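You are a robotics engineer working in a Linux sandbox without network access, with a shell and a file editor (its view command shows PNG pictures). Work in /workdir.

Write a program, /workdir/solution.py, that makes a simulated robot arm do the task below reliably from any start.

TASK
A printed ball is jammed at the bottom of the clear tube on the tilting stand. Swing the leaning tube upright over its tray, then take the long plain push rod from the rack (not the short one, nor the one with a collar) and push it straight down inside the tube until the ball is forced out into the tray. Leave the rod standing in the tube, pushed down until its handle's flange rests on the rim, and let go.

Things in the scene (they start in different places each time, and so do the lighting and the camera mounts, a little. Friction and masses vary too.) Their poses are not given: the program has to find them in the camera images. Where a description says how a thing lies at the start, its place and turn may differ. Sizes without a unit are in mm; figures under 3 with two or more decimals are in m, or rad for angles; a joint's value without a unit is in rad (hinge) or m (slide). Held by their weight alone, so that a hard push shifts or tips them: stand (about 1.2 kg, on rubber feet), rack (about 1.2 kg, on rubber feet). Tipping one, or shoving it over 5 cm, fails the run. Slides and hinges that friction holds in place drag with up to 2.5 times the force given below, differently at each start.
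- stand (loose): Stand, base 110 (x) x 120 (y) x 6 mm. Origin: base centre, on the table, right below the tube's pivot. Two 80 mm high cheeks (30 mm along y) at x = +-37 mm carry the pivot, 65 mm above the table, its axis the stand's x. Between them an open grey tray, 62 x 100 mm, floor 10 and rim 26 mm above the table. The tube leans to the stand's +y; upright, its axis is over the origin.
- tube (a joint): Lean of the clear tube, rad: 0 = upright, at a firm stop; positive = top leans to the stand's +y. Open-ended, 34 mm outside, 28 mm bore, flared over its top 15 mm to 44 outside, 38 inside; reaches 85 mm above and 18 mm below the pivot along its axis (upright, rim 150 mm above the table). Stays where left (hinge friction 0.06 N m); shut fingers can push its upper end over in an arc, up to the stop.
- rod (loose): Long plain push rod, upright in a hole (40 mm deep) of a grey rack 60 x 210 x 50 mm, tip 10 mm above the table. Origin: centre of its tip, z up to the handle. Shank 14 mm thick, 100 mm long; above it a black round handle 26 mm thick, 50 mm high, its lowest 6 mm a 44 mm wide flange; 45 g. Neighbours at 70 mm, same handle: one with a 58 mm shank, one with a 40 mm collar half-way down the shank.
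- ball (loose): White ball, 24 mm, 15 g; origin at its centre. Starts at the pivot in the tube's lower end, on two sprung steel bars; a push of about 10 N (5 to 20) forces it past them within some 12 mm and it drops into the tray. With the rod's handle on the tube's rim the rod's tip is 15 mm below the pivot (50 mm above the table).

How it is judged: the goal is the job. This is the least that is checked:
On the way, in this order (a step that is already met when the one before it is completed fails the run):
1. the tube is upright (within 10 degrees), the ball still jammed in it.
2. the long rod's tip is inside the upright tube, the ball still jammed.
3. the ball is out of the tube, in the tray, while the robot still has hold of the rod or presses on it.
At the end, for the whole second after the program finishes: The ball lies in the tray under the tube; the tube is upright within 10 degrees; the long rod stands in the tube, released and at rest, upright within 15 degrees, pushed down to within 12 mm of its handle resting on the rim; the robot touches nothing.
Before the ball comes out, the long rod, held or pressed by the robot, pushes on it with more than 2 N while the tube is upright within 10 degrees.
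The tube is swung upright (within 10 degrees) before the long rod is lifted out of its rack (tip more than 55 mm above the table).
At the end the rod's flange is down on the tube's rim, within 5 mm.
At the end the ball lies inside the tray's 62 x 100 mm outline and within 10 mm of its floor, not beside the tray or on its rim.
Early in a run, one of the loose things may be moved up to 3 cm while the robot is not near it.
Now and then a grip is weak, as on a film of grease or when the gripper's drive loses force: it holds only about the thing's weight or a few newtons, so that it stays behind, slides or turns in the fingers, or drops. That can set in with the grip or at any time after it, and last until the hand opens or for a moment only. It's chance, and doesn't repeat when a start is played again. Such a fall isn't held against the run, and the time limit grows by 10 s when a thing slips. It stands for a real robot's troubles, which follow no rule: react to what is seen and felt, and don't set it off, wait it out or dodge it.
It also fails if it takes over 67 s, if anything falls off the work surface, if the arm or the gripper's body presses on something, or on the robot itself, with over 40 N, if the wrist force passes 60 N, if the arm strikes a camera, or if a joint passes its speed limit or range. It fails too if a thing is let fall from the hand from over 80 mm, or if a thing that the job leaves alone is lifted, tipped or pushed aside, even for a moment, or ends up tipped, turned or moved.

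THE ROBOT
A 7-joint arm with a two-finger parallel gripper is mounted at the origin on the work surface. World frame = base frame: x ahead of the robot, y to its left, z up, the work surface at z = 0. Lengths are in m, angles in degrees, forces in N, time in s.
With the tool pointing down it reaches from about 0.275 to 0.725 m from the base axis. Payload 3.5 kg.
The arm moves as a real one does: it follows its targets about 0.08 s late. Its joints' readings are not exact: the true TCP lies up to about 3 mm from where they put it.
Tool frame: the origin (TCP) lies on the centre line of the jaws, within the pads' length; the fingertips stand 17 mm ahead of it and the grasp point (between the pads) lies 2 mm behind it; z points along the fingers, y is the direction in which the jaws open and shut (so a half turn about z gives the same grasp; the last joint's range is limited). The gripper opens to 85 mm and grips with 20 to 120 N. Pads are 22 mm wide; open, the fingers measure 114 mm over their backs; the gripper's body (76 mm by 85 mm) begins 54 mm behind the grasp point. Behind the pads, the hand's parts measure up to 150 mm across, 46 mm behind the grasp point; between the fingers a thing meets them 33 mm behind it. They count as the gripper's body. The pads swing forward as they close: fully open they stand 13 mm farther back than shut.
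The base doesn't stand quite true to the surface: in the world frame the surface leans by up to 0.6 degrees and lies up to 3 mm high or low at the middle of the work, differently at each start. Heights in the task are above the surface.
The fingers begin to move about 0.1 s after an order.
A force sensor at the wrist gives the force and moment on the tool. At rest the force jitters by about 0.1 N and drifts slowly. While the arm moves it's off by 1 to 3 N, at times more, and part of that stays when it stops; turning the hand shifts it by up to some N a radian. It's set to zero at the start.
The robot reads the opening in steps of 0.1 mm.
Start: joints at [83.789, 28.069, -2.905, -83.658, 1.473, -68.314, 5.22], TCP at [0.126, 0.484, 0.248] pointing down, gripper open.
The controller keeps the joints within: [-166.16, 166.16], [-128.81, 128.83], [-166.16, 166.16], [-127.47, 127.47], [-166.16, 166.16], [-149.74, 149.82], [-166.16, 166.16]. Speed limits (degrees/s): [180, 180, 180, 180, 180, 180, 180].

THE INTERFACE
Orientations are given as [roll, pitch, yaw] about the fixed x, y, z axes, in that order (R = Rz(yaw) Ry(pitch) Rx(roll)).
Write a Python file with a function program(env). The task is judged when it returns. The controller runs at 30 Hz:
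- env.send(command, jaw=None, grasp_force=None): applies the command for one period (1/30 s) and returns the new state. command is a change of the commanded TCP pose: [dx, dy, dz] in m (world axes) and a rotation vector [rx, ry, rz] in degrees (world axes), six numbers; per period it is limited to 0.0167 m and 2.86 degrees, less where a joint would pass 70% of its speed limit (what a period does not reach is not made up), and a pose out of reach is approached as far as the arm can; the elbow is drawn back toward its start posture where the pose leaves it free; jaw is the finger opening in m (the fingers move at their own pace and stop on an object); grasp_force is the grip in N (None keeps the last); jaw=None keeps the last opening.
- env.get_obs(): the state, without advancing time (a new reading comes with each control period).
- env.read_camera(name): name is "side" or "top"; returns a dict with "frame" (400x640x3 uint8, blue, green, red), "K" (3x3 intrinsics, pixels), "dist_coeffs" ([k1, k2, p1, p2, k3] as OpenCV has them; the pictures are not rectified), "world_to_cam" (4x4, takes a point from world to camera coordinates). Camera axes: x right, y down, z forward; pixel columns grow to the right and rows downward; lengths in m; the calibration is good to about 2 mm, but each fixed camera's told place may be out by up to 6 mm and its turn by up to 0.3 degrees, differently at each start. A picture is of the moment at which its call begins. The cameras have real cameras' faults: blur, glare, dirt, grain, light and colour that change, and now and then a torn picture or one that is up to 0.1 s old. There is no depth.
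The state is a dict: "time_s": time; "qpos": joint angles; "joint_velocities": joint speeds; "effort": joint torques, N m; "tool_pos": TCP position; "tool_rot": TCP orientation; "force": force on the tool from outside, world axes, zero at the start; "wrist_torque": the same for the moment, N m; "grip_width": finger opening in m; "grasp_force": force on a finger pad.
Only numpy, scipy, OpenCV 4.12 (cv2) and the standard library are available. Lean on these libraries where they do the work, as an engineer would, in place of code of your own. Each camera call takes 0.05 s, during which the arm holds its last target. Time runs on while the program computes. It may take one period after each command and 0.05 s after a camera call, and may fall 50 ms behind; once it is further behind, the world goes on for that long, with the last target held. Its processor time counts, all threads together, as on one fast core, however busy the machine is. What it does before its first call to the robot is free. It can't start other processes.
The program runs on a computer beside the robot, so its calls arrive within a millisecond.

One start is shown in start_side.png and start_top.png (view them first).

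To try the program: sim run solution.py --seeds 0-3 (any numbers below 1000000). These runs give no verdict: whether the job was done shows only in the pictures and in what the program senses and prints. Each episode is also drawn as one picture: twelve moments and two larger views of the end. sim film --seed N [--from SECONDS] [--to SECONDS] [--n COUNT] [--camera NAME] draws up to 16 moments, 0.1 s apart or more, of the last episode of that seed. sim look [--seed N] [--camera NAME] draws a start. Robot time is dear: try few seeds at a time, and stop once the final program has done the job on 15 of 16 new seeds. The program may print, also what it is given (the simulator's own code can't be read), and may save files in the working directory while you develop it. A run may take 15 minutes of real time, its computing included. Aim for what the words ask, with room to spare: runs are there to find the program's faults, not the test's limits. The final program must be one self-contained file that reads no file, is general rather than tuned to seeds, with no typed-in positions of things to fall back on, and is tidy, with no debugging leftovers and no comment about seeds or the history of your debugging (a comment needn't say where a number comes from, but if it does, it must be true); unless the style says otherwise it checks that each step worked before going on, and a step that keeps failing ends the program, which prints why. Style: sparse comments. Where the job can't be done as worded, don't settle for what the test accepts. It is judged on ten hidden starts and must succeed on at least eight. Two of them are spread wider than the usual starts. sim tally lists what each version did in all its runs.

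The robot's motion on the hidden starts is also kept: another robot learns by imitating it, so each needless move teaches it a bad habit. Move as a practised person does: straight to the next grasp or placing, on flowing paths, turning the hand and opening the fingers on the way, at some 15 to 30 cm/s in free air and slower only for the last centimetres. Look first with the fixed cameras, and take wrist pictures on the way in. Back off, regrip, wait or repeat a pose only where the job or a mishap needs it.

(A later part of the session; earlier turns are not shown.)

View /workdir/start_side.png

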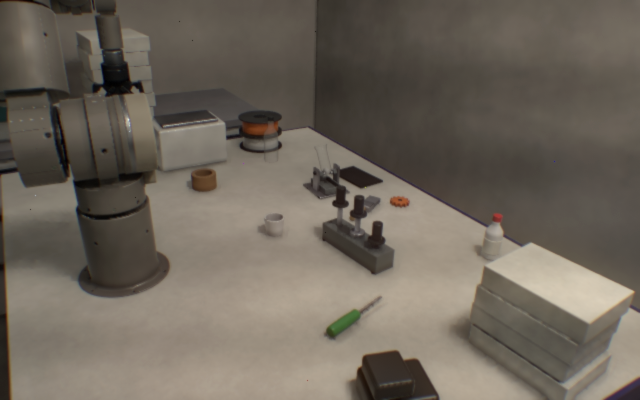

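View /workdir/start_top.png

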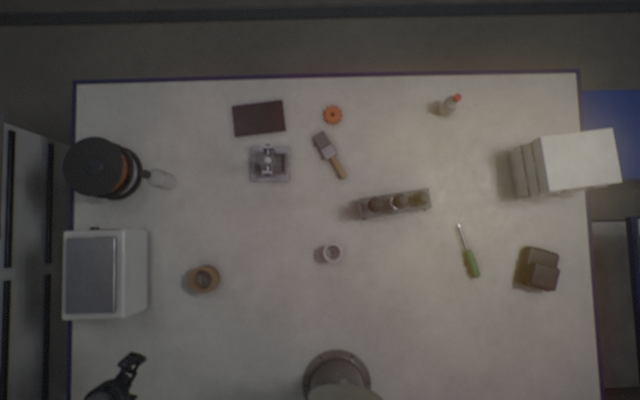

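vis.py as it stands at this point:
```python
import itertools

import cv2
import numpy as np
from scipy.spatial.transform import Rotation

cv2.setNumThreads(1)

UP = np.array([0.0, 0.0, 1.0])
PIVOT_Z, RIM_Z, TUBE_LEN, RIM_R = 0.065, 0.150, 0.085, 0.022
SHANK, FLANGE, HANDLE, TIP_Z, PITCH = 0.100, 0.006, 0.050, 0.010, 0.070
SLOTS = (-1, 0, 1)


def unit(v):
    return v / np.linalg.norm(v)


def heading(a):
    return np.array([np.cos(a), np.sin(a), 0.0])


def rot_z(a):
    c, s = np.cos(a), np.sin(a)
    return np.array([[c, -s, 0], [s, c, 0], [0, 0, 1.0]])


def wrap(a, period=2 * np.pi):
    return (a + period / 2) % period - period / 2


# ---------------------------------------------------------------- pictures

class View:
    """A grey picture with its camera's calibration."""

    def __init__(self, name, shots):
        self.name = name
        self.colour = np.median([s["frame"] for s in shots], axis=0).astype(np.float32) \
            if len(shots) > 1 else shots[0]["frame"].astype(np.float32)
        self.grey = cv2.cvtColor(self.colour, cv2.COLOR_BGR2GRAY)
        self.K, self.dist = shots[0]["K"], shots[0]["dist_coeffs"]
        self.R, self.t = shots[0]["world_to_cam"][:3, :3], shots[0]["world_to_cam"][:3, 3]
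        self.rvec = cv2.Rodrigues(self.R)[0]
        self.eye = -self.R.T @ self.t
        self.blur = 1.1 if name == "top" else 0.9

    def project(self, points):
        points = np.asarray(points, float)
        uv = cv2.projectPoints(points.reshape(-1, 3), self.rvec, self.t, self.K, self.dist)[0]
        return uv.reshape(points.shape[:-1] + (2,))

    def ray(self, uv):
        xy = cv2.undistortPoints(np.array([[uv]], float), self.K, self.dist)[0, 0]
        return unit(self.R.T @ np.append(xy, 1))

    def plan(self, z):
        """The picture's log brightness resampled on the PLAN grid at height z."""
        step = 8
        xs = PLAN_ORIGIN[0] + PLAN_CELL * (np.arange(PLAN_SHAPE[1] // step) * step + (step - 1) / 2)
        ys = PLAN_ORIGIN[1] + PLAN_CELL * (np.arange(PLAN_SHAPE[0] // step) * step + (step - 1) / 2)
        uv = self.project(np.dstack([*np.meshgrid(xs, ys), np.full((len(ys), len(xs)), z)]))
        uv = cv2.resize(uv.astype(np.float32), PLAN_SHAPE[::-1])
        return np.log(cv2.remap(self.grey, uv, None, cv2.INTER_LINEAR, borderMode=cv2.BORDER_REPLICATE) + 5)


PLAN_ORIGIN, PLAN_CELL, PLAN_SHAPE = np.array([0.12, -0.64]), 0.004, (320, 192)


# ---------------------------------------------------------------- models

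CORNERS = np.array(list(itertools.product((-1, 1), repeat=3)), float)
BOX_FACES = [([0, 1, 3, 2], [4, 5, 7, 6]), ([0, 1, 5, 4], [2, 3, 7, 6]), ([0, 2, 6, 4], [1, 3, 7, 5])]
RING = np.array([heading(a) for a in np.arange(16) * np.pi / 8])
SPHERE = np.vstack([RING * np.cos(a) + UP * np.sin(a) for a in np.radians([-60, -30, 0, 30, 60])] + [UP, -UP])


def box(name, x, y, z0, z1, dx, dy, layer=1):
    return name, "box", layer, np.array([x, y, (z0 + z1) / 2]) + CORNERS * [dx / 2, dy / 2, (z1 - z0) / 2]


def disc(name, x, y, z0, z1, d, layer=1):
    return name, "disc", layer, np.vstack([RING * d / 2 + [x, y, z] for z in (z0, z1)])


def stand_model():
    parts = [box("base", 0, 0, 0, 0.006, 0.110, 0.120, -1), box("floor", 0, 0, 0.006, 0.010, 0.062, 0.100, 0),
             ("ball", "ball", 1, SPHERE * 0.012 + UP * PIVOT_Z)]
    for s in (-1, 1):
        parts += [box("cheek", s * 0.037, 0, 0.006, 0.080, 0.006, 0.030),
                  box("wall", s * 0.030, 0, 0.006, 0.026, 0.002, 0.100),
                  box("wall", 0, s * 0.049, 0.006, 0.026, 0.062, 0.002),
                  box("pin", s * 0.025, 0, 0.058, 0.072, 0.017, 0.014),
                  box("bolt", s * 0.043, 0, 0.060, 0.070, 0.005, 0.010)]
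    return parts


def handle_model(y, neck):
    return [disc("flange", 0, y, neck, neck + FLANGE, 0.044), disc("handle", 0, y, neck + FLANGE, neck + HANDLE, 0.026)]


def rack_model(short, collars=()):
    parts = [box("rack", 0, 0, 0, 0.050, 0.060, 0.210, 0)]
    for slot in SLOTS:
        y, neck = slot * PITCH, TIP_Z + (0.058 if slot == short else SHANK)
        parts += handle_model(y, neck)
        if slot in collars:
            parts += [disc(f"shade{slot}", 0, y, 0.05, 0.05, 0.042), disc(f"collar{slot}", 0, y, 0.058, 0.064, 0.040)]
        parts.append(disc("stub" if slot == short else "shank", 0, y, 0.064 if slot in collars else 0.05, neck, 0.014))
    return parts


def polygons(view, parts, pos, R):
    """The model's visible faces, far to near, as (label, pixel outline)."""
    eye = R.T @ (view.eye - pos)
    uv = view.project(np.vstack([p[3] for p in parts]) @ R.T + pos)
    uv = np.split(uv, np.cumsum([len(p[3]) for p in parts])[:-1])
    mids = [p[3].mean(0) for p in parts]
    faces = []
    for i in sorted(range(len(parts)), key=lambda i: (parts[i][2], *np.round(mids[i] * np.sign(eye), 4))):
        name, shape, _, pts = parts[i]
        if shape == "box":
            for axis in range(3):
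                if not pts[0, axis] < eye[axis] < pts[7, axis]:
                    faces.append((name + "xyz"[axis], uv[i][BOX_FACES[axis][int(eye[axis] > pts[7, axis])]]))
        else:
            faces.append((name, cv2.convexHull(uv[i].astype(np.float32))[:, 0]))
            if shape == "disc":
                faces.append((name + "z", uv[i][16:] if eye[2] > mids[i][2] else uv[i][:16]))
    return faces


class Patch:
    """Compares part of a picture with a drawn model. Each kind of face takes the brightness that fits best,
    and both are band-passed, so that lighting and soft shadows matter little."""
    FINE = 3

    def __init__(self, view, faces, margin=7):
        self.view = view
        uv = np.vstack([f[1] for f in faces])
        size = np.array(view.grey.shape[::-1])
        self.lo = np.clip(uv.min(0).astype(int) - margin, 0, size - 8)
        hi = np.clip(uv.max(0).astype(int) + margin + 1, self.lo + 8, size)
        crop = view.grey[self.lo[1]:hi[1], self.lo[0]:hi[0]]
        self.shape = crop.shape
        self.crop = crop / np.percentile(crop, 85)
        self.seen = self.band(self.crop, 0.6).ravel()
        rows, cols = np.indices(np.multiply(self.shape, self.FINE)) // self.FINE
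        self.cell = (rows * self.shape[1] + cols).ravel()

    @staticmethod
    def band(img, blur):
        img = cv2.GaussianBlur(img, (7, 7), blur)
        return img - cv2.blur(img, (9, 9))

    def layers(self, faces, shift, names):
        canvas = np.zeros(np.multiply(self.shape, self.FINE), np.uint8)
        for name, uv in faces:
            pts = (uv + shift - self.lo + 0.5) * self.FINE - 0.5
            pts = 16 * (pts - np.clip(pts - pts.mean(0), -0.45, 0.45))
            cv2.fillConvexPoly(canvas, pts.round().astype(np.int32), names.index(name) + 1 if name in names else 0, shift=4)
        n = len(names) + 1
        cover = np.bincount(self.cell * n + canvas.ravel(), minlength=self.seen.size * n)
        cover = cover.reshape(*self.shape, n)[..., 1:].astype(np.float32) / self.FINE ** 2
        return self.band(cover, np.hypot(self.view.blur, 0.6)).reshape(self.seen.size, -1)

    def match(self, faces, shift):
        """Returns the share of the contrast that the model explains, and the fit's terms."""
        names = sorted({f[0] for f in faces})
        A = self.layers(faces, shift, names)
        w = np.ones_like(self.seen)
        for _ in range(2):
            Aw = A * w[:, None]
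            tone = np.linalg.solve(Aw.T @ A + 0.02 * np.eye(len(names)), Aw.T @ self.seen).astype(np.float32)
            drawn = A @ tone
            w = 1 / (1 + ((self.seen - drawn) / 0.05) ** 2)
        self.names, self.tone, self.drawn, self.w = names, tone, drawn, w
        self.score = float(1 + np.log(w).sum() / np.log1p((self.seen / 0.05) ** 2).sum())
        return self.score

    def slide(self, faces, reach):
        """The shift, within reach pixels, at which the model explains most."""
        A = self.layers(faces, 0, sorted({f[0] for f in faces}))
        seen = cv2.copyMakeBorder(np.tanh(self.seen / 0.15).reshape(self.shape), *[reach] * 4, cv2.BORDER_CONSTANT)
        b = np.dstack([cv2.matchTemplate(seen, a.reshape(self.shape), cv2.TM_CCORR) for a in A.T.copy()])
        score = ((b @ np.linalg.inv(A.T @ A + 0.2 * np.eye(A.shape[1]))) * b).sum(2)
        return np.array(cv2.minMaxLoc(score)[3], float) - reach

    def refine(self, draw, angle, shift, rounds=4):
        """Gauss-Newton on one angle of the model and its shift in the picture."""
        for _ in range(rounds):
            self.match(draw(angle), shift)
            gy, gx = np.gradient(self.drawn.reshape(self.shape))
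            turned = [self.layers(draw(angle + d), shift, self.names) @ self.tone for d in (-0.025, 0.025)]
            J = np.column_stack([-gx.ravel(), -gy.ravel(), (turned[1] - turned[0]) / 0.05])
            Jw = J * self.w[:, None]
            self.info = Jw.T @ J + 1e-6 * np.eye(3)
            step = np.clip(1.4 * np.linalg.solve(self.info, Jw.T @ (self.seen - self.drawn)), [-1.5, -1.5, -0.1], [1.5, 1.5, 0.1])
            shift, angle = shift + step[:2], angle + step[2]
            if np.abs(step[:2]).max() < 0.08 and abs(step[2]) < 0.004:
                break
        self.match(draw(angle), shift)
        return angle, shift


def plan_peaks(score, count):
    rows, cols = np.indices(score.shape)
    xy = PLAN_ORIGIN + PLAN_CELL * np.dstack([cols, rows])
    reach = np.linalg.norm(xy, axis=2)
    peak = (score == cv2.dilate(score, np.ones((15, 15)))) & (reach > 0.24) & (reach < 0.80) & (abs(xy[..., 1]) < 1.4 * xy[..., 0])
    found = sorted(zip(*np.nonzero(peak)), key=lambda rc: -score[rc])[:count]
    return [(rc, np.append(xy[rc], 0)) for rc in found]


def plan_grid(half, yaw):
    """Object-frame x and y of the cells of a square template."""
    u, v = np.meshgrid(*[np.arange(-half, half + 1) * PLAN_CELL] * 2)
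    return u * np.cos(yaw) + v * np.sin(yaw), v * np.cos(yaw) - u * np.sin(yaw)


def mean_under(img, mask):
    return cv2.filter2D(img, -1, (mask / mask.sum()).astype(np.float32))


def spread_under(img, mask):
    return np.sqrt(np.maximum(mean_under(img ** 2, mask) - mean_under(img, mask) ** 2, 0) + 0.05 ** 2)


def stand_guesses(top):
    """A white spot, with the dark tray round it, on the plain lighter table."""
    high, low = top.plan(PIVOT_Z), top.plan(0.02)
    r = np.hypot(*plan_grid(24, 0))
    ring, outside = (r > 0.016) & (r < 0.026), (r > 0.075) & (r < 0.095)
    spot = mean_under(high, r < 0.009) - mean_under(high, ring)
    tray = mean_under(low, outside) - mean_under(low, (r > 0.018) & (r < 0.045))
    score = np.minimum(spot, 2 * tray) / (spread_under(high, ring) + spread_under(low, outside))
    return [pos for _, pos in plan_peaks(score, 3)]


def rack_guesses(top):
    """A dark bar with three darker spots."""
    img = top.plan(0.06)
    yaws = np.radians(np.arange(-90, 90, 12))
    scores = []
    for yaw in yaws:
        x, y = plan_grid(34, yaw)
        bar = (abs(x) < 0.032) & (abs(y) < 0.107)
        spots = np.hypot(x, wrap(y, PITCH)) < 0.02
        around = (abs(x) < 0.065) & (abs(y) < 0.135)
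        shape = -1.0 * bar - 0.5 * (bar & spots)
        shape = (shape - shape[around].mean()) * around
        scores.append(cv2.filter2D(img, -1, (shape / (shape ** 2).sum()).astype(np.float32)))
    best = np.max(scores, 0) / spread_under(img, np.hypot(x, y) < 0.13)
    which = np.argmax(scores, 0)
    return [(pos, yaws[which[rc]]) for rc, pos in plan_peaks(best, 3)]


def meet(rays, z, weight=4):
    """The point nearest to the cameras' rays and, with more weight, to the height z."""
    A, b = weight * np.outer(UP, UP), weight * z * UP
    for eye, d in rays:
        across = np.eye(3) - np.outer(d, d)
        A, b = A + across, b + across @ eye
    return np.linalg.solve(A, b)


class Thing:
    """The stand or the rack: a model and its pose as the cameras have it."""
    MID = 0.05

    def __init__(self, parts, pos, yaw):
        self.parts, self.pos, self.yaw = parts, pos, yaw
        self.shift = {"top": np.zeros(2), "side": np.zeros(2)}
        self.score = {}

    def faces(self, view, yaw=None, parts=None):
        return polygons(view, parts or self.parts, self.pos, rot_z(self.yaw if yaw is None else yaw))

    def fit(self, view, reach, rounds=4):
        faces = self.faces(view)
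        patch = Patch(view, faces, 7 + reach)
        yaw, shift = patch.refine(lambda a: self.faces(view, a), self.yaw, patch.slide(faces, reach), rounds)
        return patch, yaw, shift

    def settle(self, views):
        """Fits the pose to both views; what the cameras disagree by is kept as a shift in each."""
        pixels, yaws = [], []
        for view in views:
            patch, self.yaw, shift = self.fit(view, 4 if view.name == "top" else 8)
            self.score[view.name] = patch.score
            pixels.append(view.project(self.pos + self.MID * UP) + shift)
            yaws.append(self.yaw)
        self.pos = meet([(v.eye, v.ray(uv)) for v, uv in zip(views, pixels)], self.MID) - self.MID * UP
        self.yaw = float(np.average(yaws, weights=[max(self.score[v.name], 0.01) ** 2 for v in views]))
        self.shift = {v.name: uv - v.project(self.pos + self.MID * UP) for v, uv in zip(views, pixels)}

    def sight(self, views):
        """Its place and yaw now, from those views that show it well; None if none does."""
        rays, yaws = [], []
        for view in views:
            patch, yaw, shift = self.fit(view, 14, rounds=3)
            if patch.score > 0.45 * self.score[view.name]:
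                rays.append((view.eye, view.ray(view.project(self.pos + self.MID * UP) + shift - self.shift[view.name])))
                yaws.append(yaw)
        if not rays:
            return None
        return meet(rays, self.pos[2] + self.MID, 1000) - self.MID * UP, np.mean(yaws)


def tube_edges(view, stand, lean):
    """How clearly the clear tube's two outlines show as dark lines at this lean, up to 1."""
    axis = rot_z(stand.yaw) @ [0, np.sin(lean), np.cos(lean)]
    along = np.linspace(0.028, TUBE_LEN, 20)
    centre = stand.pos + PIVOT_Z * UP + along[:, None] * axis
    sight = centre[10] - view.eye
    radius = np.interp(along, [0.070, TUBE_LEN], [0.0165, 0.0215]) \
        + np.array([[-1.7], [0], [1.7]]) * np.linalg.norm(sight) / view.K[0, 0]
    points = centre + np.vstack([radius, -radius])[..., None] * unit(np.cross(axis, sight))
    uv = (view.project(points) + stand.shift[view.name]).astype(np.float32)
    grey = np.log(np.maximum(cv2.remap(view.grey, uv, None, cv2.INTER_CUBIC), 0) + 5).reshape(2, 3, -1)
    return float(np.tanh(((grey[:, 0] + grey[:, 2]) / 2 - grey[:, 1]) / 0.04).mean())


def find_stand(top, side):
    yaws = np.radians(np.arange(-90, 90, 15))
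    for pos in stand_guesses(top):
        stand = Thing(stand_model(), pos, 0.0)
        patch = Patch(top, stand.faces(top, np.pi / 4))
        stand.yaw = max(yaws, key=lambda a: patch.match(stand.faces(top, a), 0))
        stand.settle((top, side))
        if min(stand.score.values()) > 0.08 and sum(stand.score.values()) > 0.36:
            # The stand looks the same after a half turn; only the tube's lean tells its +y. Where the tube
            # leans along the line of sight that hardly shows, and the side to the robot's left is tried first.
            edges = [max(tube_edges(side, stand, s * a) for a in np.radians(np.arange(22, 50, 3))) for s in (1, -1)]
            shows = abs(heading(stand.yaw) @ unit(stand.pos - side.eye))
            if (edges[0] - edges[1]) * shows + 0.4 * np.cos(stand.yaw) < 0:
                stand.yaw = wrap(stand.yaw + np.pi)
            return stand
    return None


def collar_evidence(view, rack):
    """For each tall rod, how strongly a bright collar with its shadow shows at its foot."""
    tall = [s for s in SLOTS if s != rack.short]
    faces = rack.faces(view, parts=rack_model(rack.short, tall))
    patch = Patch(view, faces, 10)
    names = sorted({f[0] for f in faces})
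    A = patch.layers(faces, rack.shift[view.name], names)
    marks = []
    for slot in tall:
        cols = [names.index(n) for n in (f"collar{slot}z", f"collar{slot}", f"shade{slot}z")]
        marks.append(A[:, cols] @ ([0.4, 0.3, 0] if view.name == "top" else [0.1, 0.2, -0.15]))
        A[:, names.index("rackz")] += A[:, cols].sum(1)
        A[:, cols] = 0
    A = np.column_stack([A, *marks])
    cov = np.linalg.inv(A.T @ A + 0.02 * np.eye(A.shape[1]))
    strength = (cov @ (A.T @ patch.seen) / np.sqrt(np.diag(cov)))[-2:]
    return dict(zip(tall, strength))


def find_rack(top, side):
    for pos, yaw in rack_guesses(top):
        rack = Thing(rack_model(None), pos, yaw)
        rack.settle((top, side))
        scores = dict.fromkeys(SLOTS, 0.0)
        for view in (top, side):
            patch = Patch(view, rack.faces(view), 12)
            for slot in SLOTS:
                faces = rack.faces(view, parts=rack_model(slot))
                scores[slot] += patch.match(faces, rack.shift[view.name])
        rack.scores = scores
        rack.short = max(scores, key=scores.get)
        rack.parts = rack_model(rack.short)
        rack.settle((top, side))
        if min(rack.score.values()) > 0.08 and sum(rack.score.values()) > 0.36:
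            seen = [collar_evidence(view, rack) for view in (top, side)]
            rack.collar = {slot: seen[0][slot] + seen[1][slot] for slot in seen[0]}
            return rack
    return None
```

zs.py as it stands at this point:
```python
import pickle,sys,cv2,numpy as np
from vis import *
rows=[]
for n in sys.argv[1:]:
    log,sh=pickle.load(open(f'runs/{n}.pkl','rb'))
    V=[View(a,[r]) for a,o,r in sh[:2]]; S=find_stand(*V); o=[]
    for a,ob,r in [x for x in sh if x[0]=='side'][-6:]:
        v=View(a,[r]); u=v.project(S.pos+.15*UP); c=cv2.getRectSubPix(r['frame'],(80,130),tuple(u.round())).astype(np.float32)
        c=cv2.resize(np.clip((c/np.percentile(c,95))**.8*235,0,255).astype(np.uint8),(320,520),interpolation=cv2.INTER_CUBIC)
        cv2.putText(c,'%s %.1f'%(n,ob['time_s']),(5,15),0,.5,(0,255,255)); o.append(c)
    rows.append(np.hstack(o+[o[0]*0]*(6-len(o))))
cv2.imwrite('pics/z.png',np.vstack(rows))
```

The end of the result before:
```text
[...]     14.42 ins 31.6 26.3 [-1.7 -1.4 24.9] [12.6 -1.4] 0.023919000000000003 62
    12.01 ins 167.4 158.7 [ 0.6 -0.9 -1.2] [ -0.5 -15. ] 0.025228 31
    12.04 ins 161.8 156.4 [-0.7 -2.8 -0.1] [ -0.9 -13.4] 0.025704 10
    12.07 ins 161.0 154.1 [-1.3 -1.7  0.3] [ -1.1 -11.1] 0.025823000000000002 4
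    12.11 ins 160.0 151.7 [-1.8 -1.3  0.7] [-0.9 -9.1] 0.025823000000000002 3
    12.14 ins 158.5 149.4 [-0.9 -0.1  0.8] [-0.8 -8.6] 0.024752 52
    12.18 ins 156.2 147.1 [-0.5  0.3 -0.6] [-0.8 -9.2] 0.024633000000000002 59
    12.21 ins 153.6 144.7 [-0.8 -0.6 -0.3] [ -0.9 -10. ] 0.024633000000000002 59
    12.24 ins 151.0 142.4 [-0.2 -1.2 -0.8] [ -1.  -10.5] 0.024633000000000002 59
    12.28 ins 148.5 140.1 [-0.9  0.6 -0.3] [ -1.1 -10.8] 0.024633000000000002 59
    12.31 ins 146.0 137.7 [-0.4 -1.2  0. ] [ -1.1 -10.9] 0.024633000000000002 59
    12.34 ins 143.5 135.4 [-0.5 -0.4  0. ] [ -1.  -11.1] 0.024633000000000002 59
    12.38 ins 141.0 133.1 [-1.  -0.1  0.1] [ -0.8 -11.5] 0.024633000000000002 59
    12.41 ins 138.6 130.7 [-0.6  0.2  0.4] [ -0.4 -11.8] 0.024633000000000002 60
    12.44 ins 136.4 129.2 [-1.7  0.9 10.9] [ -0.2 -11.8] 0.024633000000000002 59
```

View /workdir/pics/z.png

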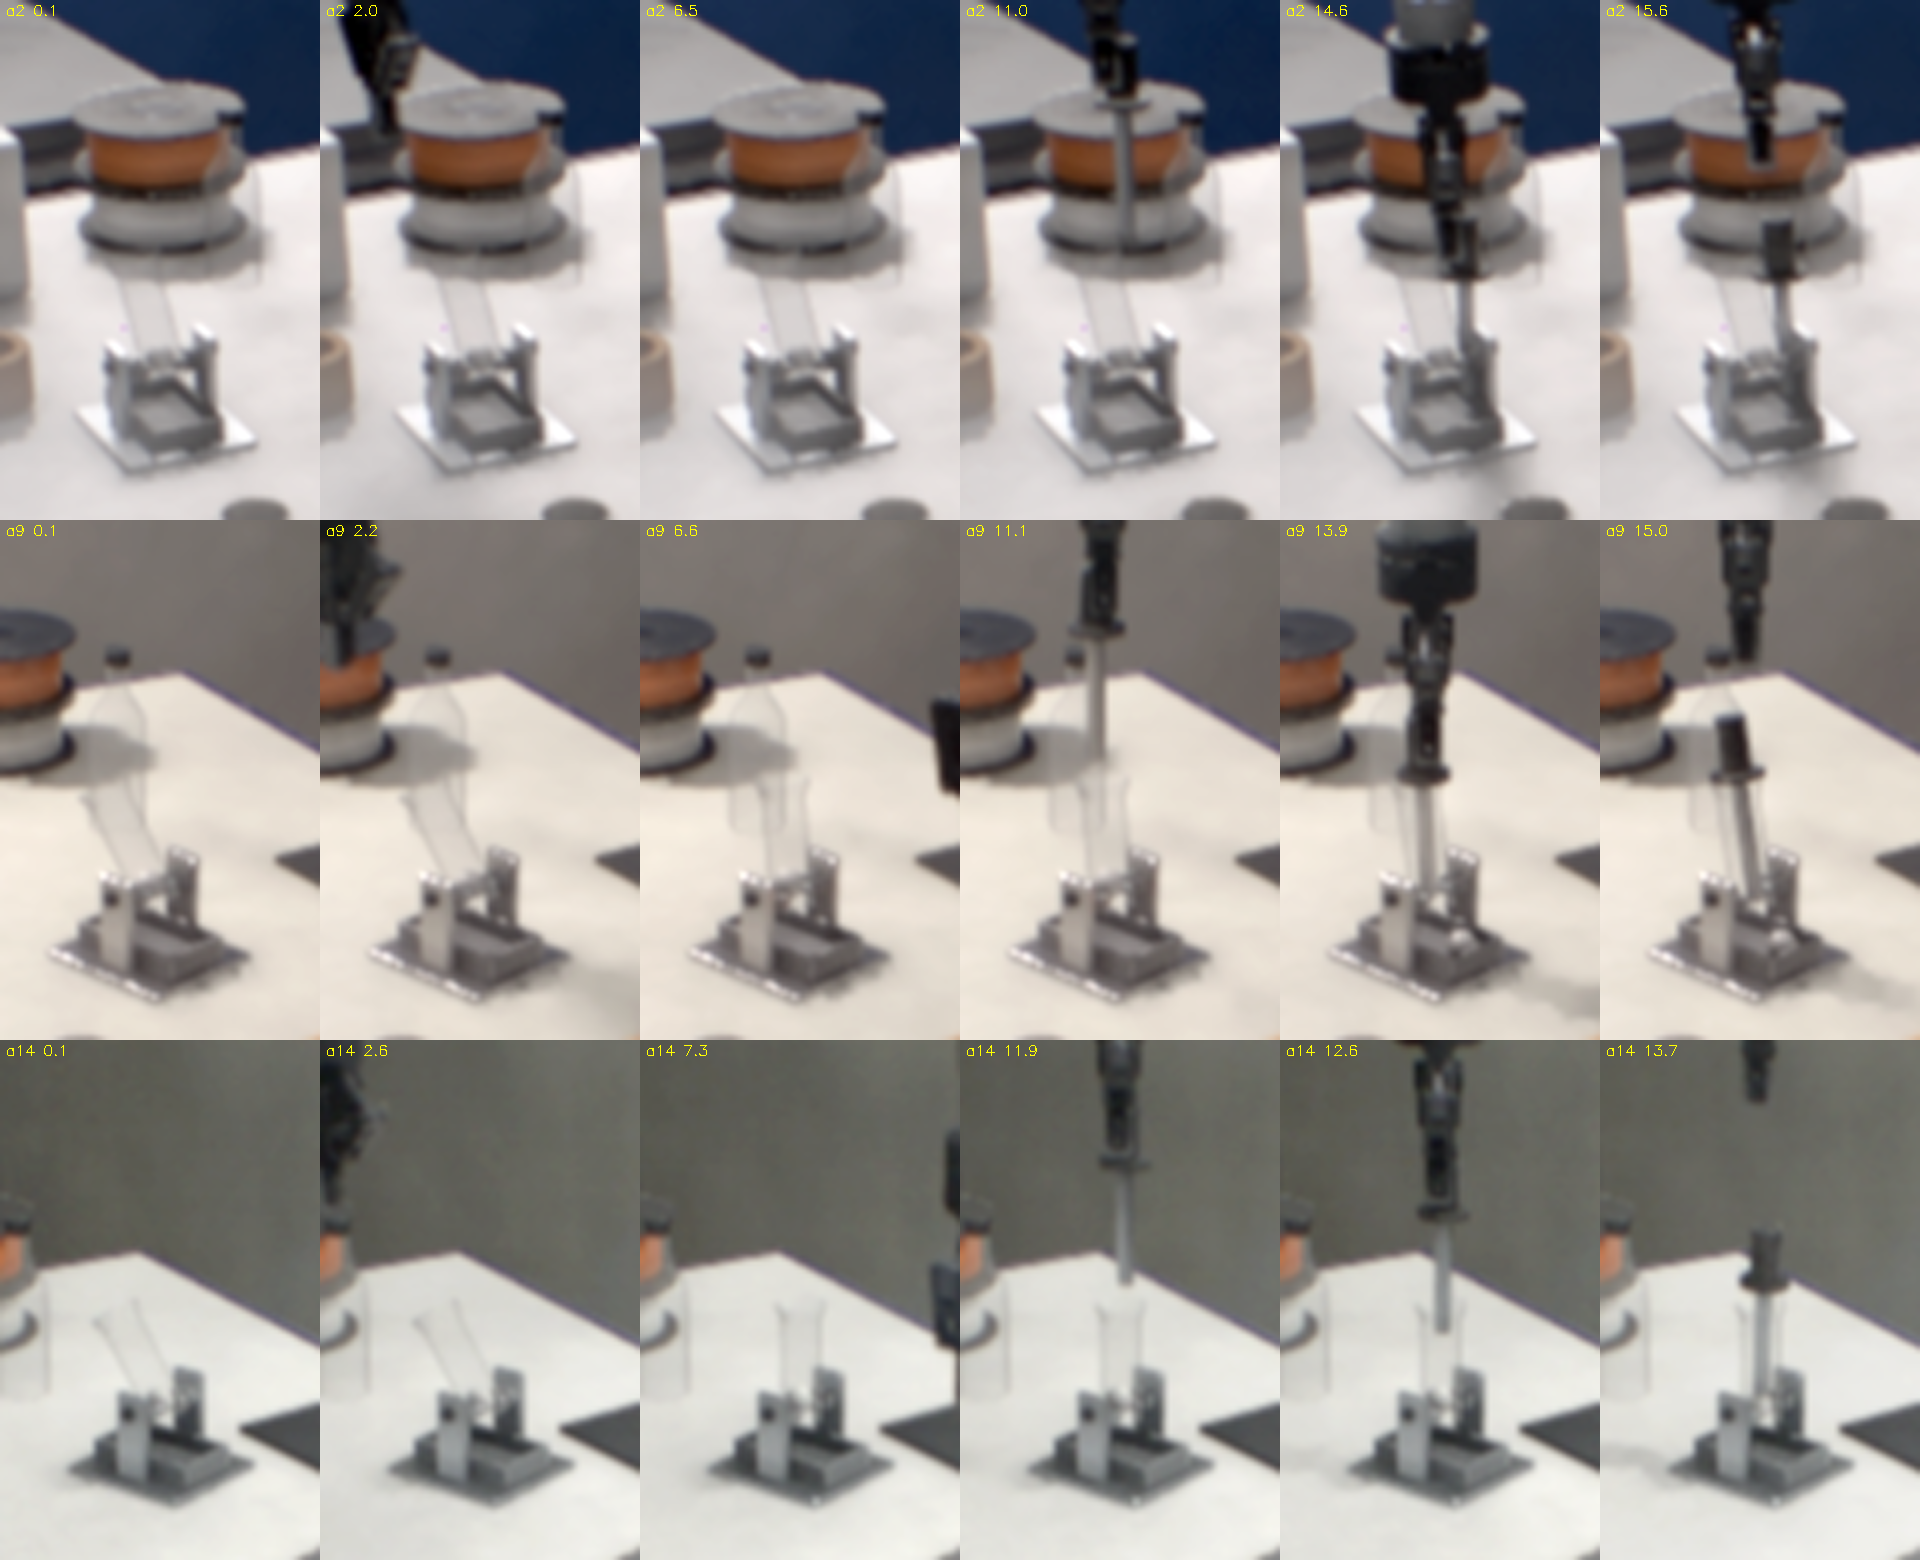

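```bash
cd /workdir; cat > fk.py <<'E'
import pickle,glob,numpy as np
from scipy.spatial.transform import Rotation as Ro
from scipy.optimize import least_squares
Q=[];P=[];RR=[]
for n in sorted(glob.glob('runs/a*.pkl')):
    log,sh=pickle.load(open(n,'rb'))
    Q+=[l[2]['qpos'] for l in log[::5]];P+=[l[2]['tool_pos'] for l in log[::5]];RR+=[l[2]['tool_rot'] for l in log[::5]]
    c=np.cumsum([l[0][:3] for l in log],0); p=np.array([l[2]['tool_pos'] for l in log]); t=np.array([l[2]['time_s'] for l in log])
    v=np.linalg.norm([l[0][:3] for l in log],axis=1); i=[k for k in range(8,len(v)) if v[k-4:k+1].max()<1e-9]
    print(n,'first',(sh[0][1]['tool_pos']*1e3).round(1),(p[0]*1e3).round(1),'implied start',[((p[k]-c[k])*1e3).round(1) for k in (i[0],i[-1])])
    m=t<7
    best=min((np.std(p[m]-np.array([np.interp(t[m]-L,t,a) for a in c.T]).T,0).sum(),L) for L in np.arange(.04,.11,.005)); print('   lag',best, np.std(p[m]-np.array([np.interp(t[m]-best[1],t,a) for a in c.T]).T,0)*1e3)
    F=np.array([l[2]['force'] for l in log]);T=np.array([l[2]['wrist_torque'] for l in log]); m=(t>.5)&(t<2.5); print('   noise',F[m].std(0).round(2),T[m].std(0).round(3),'carry',T[(t>9.5)&(t<10.5)].mean(0).round(3),T[(t>9.5)&(t<10.5)].std(0).round(3))
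Q=np.radians(Q);P=np.array(P);RR=Ro.from_euler('xyz',RR,degrees=True)
def fk(x,q):
    R=Ro.identity(len(q));p=np.zeros((len(q),3))
    for i,(ax,sg) in enumerate(zip('zyzyzyz',SG)):
        p=p+R.apply(off(x)[i]); R=R*Ro.from_euler(ax,sg*q[:,i])
    return p+R.apply([0,0,x[3]]),R
off=lambda x:[[0,0,0],[0,0,x[0]],[0,0,0],[x[4],0,x[1]],[x[5],0,0],[0,0,x[2]],[0,0,0]]
for SG in([1,1,1,-1,1,-1,1],[1,1,1,-1,-1,-1,1],[1,1,-1,-1,1,-1,1]):
    r=least_squares(lambda x:(fk(x,Q)[0]-P).ravel(),[.35,.4,.35,.3,0,0]); print(SG,r.x.round(4),np.abs(r.fun).max(),(fk(r.x,Q)[1].inv()*RR).as_rotvec(degrees=True)[::150].round(1))
print(np.degrees(Q).min(0),np.degrees(Q).max(0))
log,sh=pickle.load(open('runs/a14.pkl','rb'))
for c,j,o in log[::3]:
    if 10.5<o['time_s']<12.5: print(o['time_s'],np.hypot(*o['tool_pos'][:2]).round(4),o['tool_pos'][2].round(3),o['qpos'].round(),o['tool_rot'].round(1))
E
python3 fk.py
```

```text
runs/a0.pkl first [124.3 483.6 244.1] [124.3 483.6 244.1] implied start [array([125.2, 484. , 247.3]), array([125.1, 483.6, 247.9])]
   lag (np.float64(0.0031617740124193624), np.float64(0.06999999999999998)) [0.98601421 0.98875458 1.18700523]
   noise [1.47 1.26 0.91] [0.033 0.027 0.011] carry [-0.101 -0.008 -0.025] [0.036 0.023 0.008]
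runs/a1.pkl first [124.3 484.4 248. ] [124.3 484.4 248. ] implied start [array([125.3, 484. , 247.2]), array([125.5, 483.9, 248.2])]
   lag (np.float64(0.002923693885952983), np.float64(0.07499999999999998)) [0.75627416 1.26684552 0.90057421]
   noise [1.18 1.2  1.5 ] [0.046 0.044 0.008] carry [ 0.037  0.015 -0.01 ] [0.052 0.019 0.008]
runs/a11.pkl first [124.4 484.3 248. ] [124.4 484.4 248.1] implied start [array([125.1, 484.3, 246.8]), array([125.5, 483.8, 248.2])]
   lag (np.float64(0.002827892509778475), np.float64(0.06999999999999998)) [0.85792933 0.97344684 0.99651634]
   noise [1.11 1.14 1.16] [0.02  0.024 0.008] carry [-0.024 -0.009  0.003] [0.045 0.029 0.009]
runs/a12.pkl first [124.3 483.5 244.2] [124.4 483.5 244.2] implied start [array([125.7, 484.1, 248.3]), array([125.4, 484. , 248. ])]
   lag (np.float64(0.0039048309131607638), np.float64(0.07499999999999998)) [0.90229476 0.79309772 2.20943843]
   noise [1.31 1.26 1.03] [0.02  0.03  0.012] carry [-0.038  0.015  0.009] [0.045 0.022 0.01 ]
runs/a14.pkl first [124.4 484.3 248. ] [124.4 484.4 248.1] implied start [array([125.2, 484.1, 247.3]), array([123.9, 472. , 248.7])]
   lag (np.float64(0.003187861252118315), np.float64(0.06999999999999998)) [0.76528459 1.06462766 1.357949  ]
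   noise [1.11 1.08 0.95] [0.013 0.028 0.008] carry [-0.034  0.007  0.006] [0.044 0.02  0.011]
runs/a2.pkl first [124.  481.4 246.1] [124.  481.4 246.1] implied start [array([125.2, 484. , 247.3]), array([125.2, 484.1, 248. ])]
   lag (np.float64(0.003024195323787006), np.float64(0.07499999999999998)) [0.96937061 1.16178106 0.89304365]
   noise [1.18 1.31 1.36] [0.044 0.05  0.009] carry [ 0.007  0.006 -0.003] [0.011 0.01  0.009]
runs/a3.pkl first [124.4 483.5 244.1] [124.4 483.5 244.2] implied start [array([125.5, 483.7, 248. ]), array([125.4, 484. , 248.2])]
   lag (np.float64(0.0029732112671064462), np.float64(0.07499999999999998)) [0.80157484 0.94142185 1.23021458]
   noise [1.15 1.5  1.25] [0.054 0.043 0.008] carry [ 0.02   0.015 -0.004] [0.044 0.027 0.009]
runs/a5.pkl first [124.4 484.3 248. ] [124.4 484.4 248. ] implied start [array([125.5, 484.1, 247.7]), array([125.3, 484.1, 247.9])]
   lag (np.float64(0.003164986827064761), np.float64(0.07499999999999998)) [0.79415796 1.00023441 1.37059446]
   noise [1.3  1.33 1.2 ] [0.029 0.04  0.018] carry [-0.083 -0.044 -0.051] [0.044 0.03  0.014]
runs/a9.pkl first [124.2 483.6 244.1] [124.2 483.6 244.2] implied start [array([125.5, 484.3, 248.2]), array([125.3, 483.7, 247.8])]
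   lag (np.float64(0.0037981055211480288), np.float64(0.06999999999999998)) [0.79920905 1.53759905 1.46129742]
   noise [1.13 1.28 1.21] [0.045 0.045 0.01 ] carry [-0.005 -0.004  0.023] [0.013 0.012 0.009]
[1, 1, 1, -1, 1, -1, 1] [ 5.6632  0.4703  0.3272  5.6715 -0.0356  0.0596] 0.10290593557246774 [[  0.   0. 180.]
 [  0.   0. 180.]
 [ -0.   0. 180.]
 [ -0.   0. 180.]
 [  0.   0. 180.]
 [  0.  -0. 180.]]
[1, 1, 1, -1, -1, -1, 1] [ 0.0168  0.4258  0.3393 -0.0416  0.0053  0.0623] 0.07325925727083163 [[  -0.4   -4.4 -178.8]
 [  -7.2   -7.4  179.3]
 [  -5.1   -2.5 -178.6]
 [  -9.2  -11.7 -173.4]
 [  -5.9   -4.3 -177. ]
 [  -3.2   -3.1  179.8]]
[1, 1, -1, -1, 1, -1, 1] [-0.3458  0.4746  0.326  -0.341  -0.038   0.0578] 0.3141909816792306 [[   0.6    4.  -175. ]
 [   6.     7.5  169.8]
 [   6.6    2.8 -173.7]
 [  11.1   10.8 -169.1]
 [   6.7    3.9 -168.4]
 [   2.3    2.5  176.8]]
[ -25.78996336   15.55488637  -27.10308188 -101.96834893  -59.14298915
 -117.18246717  -44.36376009] [ 83.79630206  66.45544179  76.10958636 -18.23502234  15.87098271
 -42.7208972   72.19455769]
10.5583 0.6037 0.325 [ -3.  38.   9. -52.  -5. -91.  58.] [ 1.799e+02 -1.000e-01 -5.470e+01]
10.6583 0.6067 0.326 [ -1.  38.  10. -52.  -6. -91.  58.] [ 1.80e+02 -1.00e-01 -5.15e+01]
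10.7583 0.6114 0.327 [  1.  38.  11. -51.  -7. -92.  57.] [180.   -0.2 -48.1]
10.8583 0.6172 0.327 [  3.  39.  13. -49.  -8. -92.  57.] [180.   -0.2 -44.7]
10.9583 0.6242 0.327 [  5.  40.  14. -48.  -9. -94.  57.] [180.   -0.2 -41.4]
11.0583 0.6324 0.327 [  7.  41.  16. -45. -11. -95.  56.] [179.9  -0.2 -38.4]
11.1583 0.6417 0.327 [  8.  42.  18. -42. -12. -97.  56.] [179.9  -0.2 -35.7]
11.2583 0.652 0.327 [ 10.  44.  20. -38. -14. -99.  56.] [179.9  -0.2 -33.3]
11.3583 0.6634 0.327 [  12.   47.   24.  -33.  -17. -102.   57.] [179.9  -0.2 -31.6]
11.4583 0.6758 0.328 [  15.   50.   28.  -26.  -23. -106.   58.] [179.8  -0.4 -30.5]
11.5583 0.6878 0.325 [  16.   53.   39.  -19.  -33. -112.   59.] [179.8  -0.4 -30.2]
11.6583 0.6967 0.32 [  14.   53.   51.  -20.  -43. -113.   61.] [-1.798e+02  1.000e-01 -3.040e+01]
11.7583 0.7019 0.314 [  12.   53.   58.  -24.  -47. -113.   64.] [-179.9    0.4  -29.7]
11.8583 0.7045 0.304 [  12.   52.   55.  -27.  -43. -110.   65.] [-179.8    0.3  -29.7]
12.0083 0.7025 0.291 [  11.   51.   49.  -31.  -38. -106.   66.] [179.4  -0.3 -30.3]
12.1083 0.7041 0.287 [  11.   51.   48.  -32.  -37. -104.   66.] [-180.   -0.  -30.]
12.2083 0.7039 0.28 [  11.   51.   46.  -34.  -35. -103.   66.] [180.  -0. -30.]
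12.3083 0.7034 0.272 [  11.   51.   45.  -36.  -34. -101.   66.] [179.9  -0.  -30.1]
12.4083 0.7037 0.265 [ 11.  51.  43. -37. -33. -99.  66.] [179.9  -0.  -30.2]
```

```bash
cd /workdir; cat > fk2.py <<'E'
exec(open('fk.py').read().split('def fk')[0].replace("print(","(lambda *a:0)("))
SG=[1,1,1,-1,1,-1,1]
def fk(x,q):
    o=[[0,0,0],[x[0],x[1],x[2]],[0,0,0],[x[3],x[4],x[5]],[x[6],0,0],[x[7],x[8],x[9]],[x[10],x[11],0]]
    R=Ro.identity(len(q));p=np.zeros((len(q),3))
    for i,(ax,sg) in enumerate(zip('zyzyzyz',SG)):
        p=p+R.apply(o[i]); R=R*Ro.from_euler(ax,sg*q[:,i])
    return p+R.apply([0,0,x[12]]),R
x0=np.array([0,0,.35,0,0,.4,0,0,0,.35,0,0,.3])
r=least_squares(lambda x:np.r_[(fk(x,Q)[0]-P).ravel(),1e-3*(x-x0)],x0); print(r.x.round(4),np.abs(r.fun).max())
E
python3 fk2.py
```

```text
[ 0.      0.1194  0.3447  0.     -0.0993  0.4167 -0.      0.     -0.038
  0.3311 -0.     -0.038   0.3441] 0.0001193999764538286
```

```bash
cd /workdir; python3 - <<'E'
s=open('vis.py').read()
s=s.replace("import itertools\n","import copy\nimport itertools\n",1)
s=s.replace('''    def plan(self, z):''','''    def changes(self, before, around):
        """A copy that is dark where the picture differs from an earlier one; exposure is matched near a point."""
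        u, v = np.clip(self.project(around), 0, np.array(self.grey.shape[::-1]) - 1).astype(int)
        window = np.s_[max(v - 70, 0):v + 70, max(u - 60, 0):u + 60]
        now, then = (cv2.GaussianBlur(view.colour[window], (3, 3), 0.6) + 12 for view in (self, before))
        ratio = np.log(now / then)
        ratio -= np.median(ratio, axis=1, keepdims=True)
        view = copy.copy(self)
        view.grey = np.ones_like(self.grey)
        view.grey[window] -= 0.6 * np.tanh(np.sqrt((ratio ** 2).mean(2)) / 0.3)
        return view

    def plan(self, z):''')
s+='''

def rod_frame(axis):
    x = unit(np.cross(axis, [0.3, 0.9, 0.1]))
    return np.column_stack([x, np.cross(axis, x), axis])


def see_standing_rod(side, before, shift, neck, whole):
    """Fits a roughly upright rod near the given place of its flange, in the plane that faces the camera.
    Returns the flange's place and the rod's axis, or None. The handle is used only if the whole of it shows."""
    view = side.changes(before, neck)
    sight = neck - view.eye
    right = unit(np.cross(sight, UP))
    parts = handle_model(0, 0)[:1 + whole] + [disc("shank", 0, 0, -SHANK * (0.6 if whole else 1), 0, 0.014)]

    def axis(tilt):
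        return UP * np.cos(tilt) + right * np.sin(tilt)

    def draw(tilt):
        return [("shank" if "shank" in name else "handle", uv + shift)
                for name, uv in polygons(view, parts, neck, rod_frame(axis(tilt)))]

    patch = Patch(view, draw(0), 18)
    starts = [(tilt, patch.slide(draw(tilt), 14)) for tilt in (-0.3, -0.15, 0, 0.15, 0.3)]
    tilt, moved = patch.refine(draw, *max(starts, key=lambda s: patch.match(draw(s[0]), s[1])))
    DBG[:] = patch, draw(tilt), moved
    if patch.score < 0.03 or patch.tone.max() > -0.08:
        return None
    ray = view.ray(view.project(neck) + moved)
    return view.eye + ray * (sight[:2] @ sight[:2]) / (ray[:2] @ sight[:2]), axis(tilt)
DBG=[]
'''
open('vis.py','w').write(s)
E
cat > t7.py <<'E'
import pickle,time,sys
from vis import *
import vis
def show(P,faces,shift):
    im=cv2.resize(np.clip(P.crop*220,0,255).astype(np.uint8),None,fx=4,fy=4,interpolation=cv2.INTER_CUBIC); im=cv2.cvtColor(im,cv2.COLOR_GRAY2BGR)
    for n,uv in faces: cv2.polylines(im,[(((uv+shift-P.lo+.5)*4-.5)*16).astype(np.int32)],True,(0,0,255),1,cv2.LINE_AA,4)
    o=np.zeros((320,210,3),np.uint8); im=im[:320,:210]; o[:im.shape[0],:im.shape[1]]=im; return o
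A=[];B=[]
for n in 'a0 a1 a2 a3 a5 a9 a11 a12 a14'.split():
    log,sh=pickle.load(open(f'runs/{n}.pkl','rb')); V=[View(a,[r]) for a,o,r in sh[:2]]; S=find_stand(*V)
    sd=[x for x in sh if x[0]=='side']
    for k,out in((-3,A),(-1,B)):
        a,o,r=sd[k]; neck=o['tool_pos']-.029*UP if k==-3 else S.pos+.16*UP
        t=time.time(); res=see_standing_rod(View(a,[r]),V[1],S.shift['side'],neck,k==-1); P=vis.DBG[0]
        print(n,k,'%.3f'%(time.time()-t),round(P.score,2),P.tone.round(2),res and (((res[0]-neck)*1e3).round(1),np.degrees(np.arccos(res[1][2])).round(1)*np.sign(res[1][0]))); out.append(show(*vis.DBG))
cv2.imwrite('pics/a.png',np.vstack([np.hstack(A),np.hstack(B)]))
E
export OMP_NUM_THREADS=1 OPENBLAS_NUM_THREADS=1; python3 t7.py
```

View /workdir/pics/a.png

```text
a0 -3 0.021 0.08 [-0.28  0.01] None
a0 -1 0.024 0.04 [ 0.07 -0.29] None
a1 -3 0.027 0.43 [-0.46 -0.54] (array([-0.5,  0.3,  0.9]), np.float64(1.3))
a1 -1 0.027 0.35 [-0.59 -0.44] (array([-0.1,  0. , -8.2]), np.float64(0.6))
a2 -3 0.022 0.24 [-0.35 -0.45] (array([ 9.7, -4.3, -3.6]), np.float64(0.9))
a2 -1 0.024 0.27 [-0.42 -0.58] (array([ 16.6,  -7.4, -27.7]), np.float64(-0.5))
a3 -3 0.023 0.14 [-0.37 -0.33] (array([ 4.1, -1.8, -8.4]), np.float64(-0.7))
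a3 -1 0.024 0.26 [-0.44 -0.43] (array([  0.5,  -0.2, -12.1]), np.float64(-0.2))
a5 -3 0.027 0.14 [-0.38 -0.2 ] (array([ 2. , -1.3,  0.7]), np.float64(1.5))
a5 -1 0.030 0.34 [-0.58 -0.4 ] (array([ 1.9, -1.3, -7.6]), np.float64(0.6))
a9 -3 0.022 0.23 [-0.43 -0.42] (array([-7.9,  4.2, -2.4]), np.float64(-0.1))
a9 -1 0.019 0.45 [-0.6  -0.49] (array([-7.7,  4.2, -5.9]), np.float64(-8.6))
a11 -3 0.018 0.11 [-0.43 -0.26] (array([ 3.2, -1.6,  2.5]), np.float64(-1.5))
a11 -1 0.019 0.25 [-0.59 -0.39] (array([ 4.8, -2.4, -6.4]), np.float64(0.5))
a12 -3 0.019 0.19 [-0.42 -0.33] (array([ 0.8, -0.4, -0.2]), np.float64(-1.8))
a12 -1 0.021 0.35 [-0.58 -0.35] (array([ 1.2, -0.6, -6.9]), np.float64(-0.9))
a14 -3 0.028 0.24 [-0.38 -0.35] (array([-4.1,  2.4,  0.8]), np.float64(-0.3))
a14 -1 0.030 0.35 [-0.49 -0.4 ] (array([ 1.7, -1. ,  4.1]), np.float64(1.1))
```

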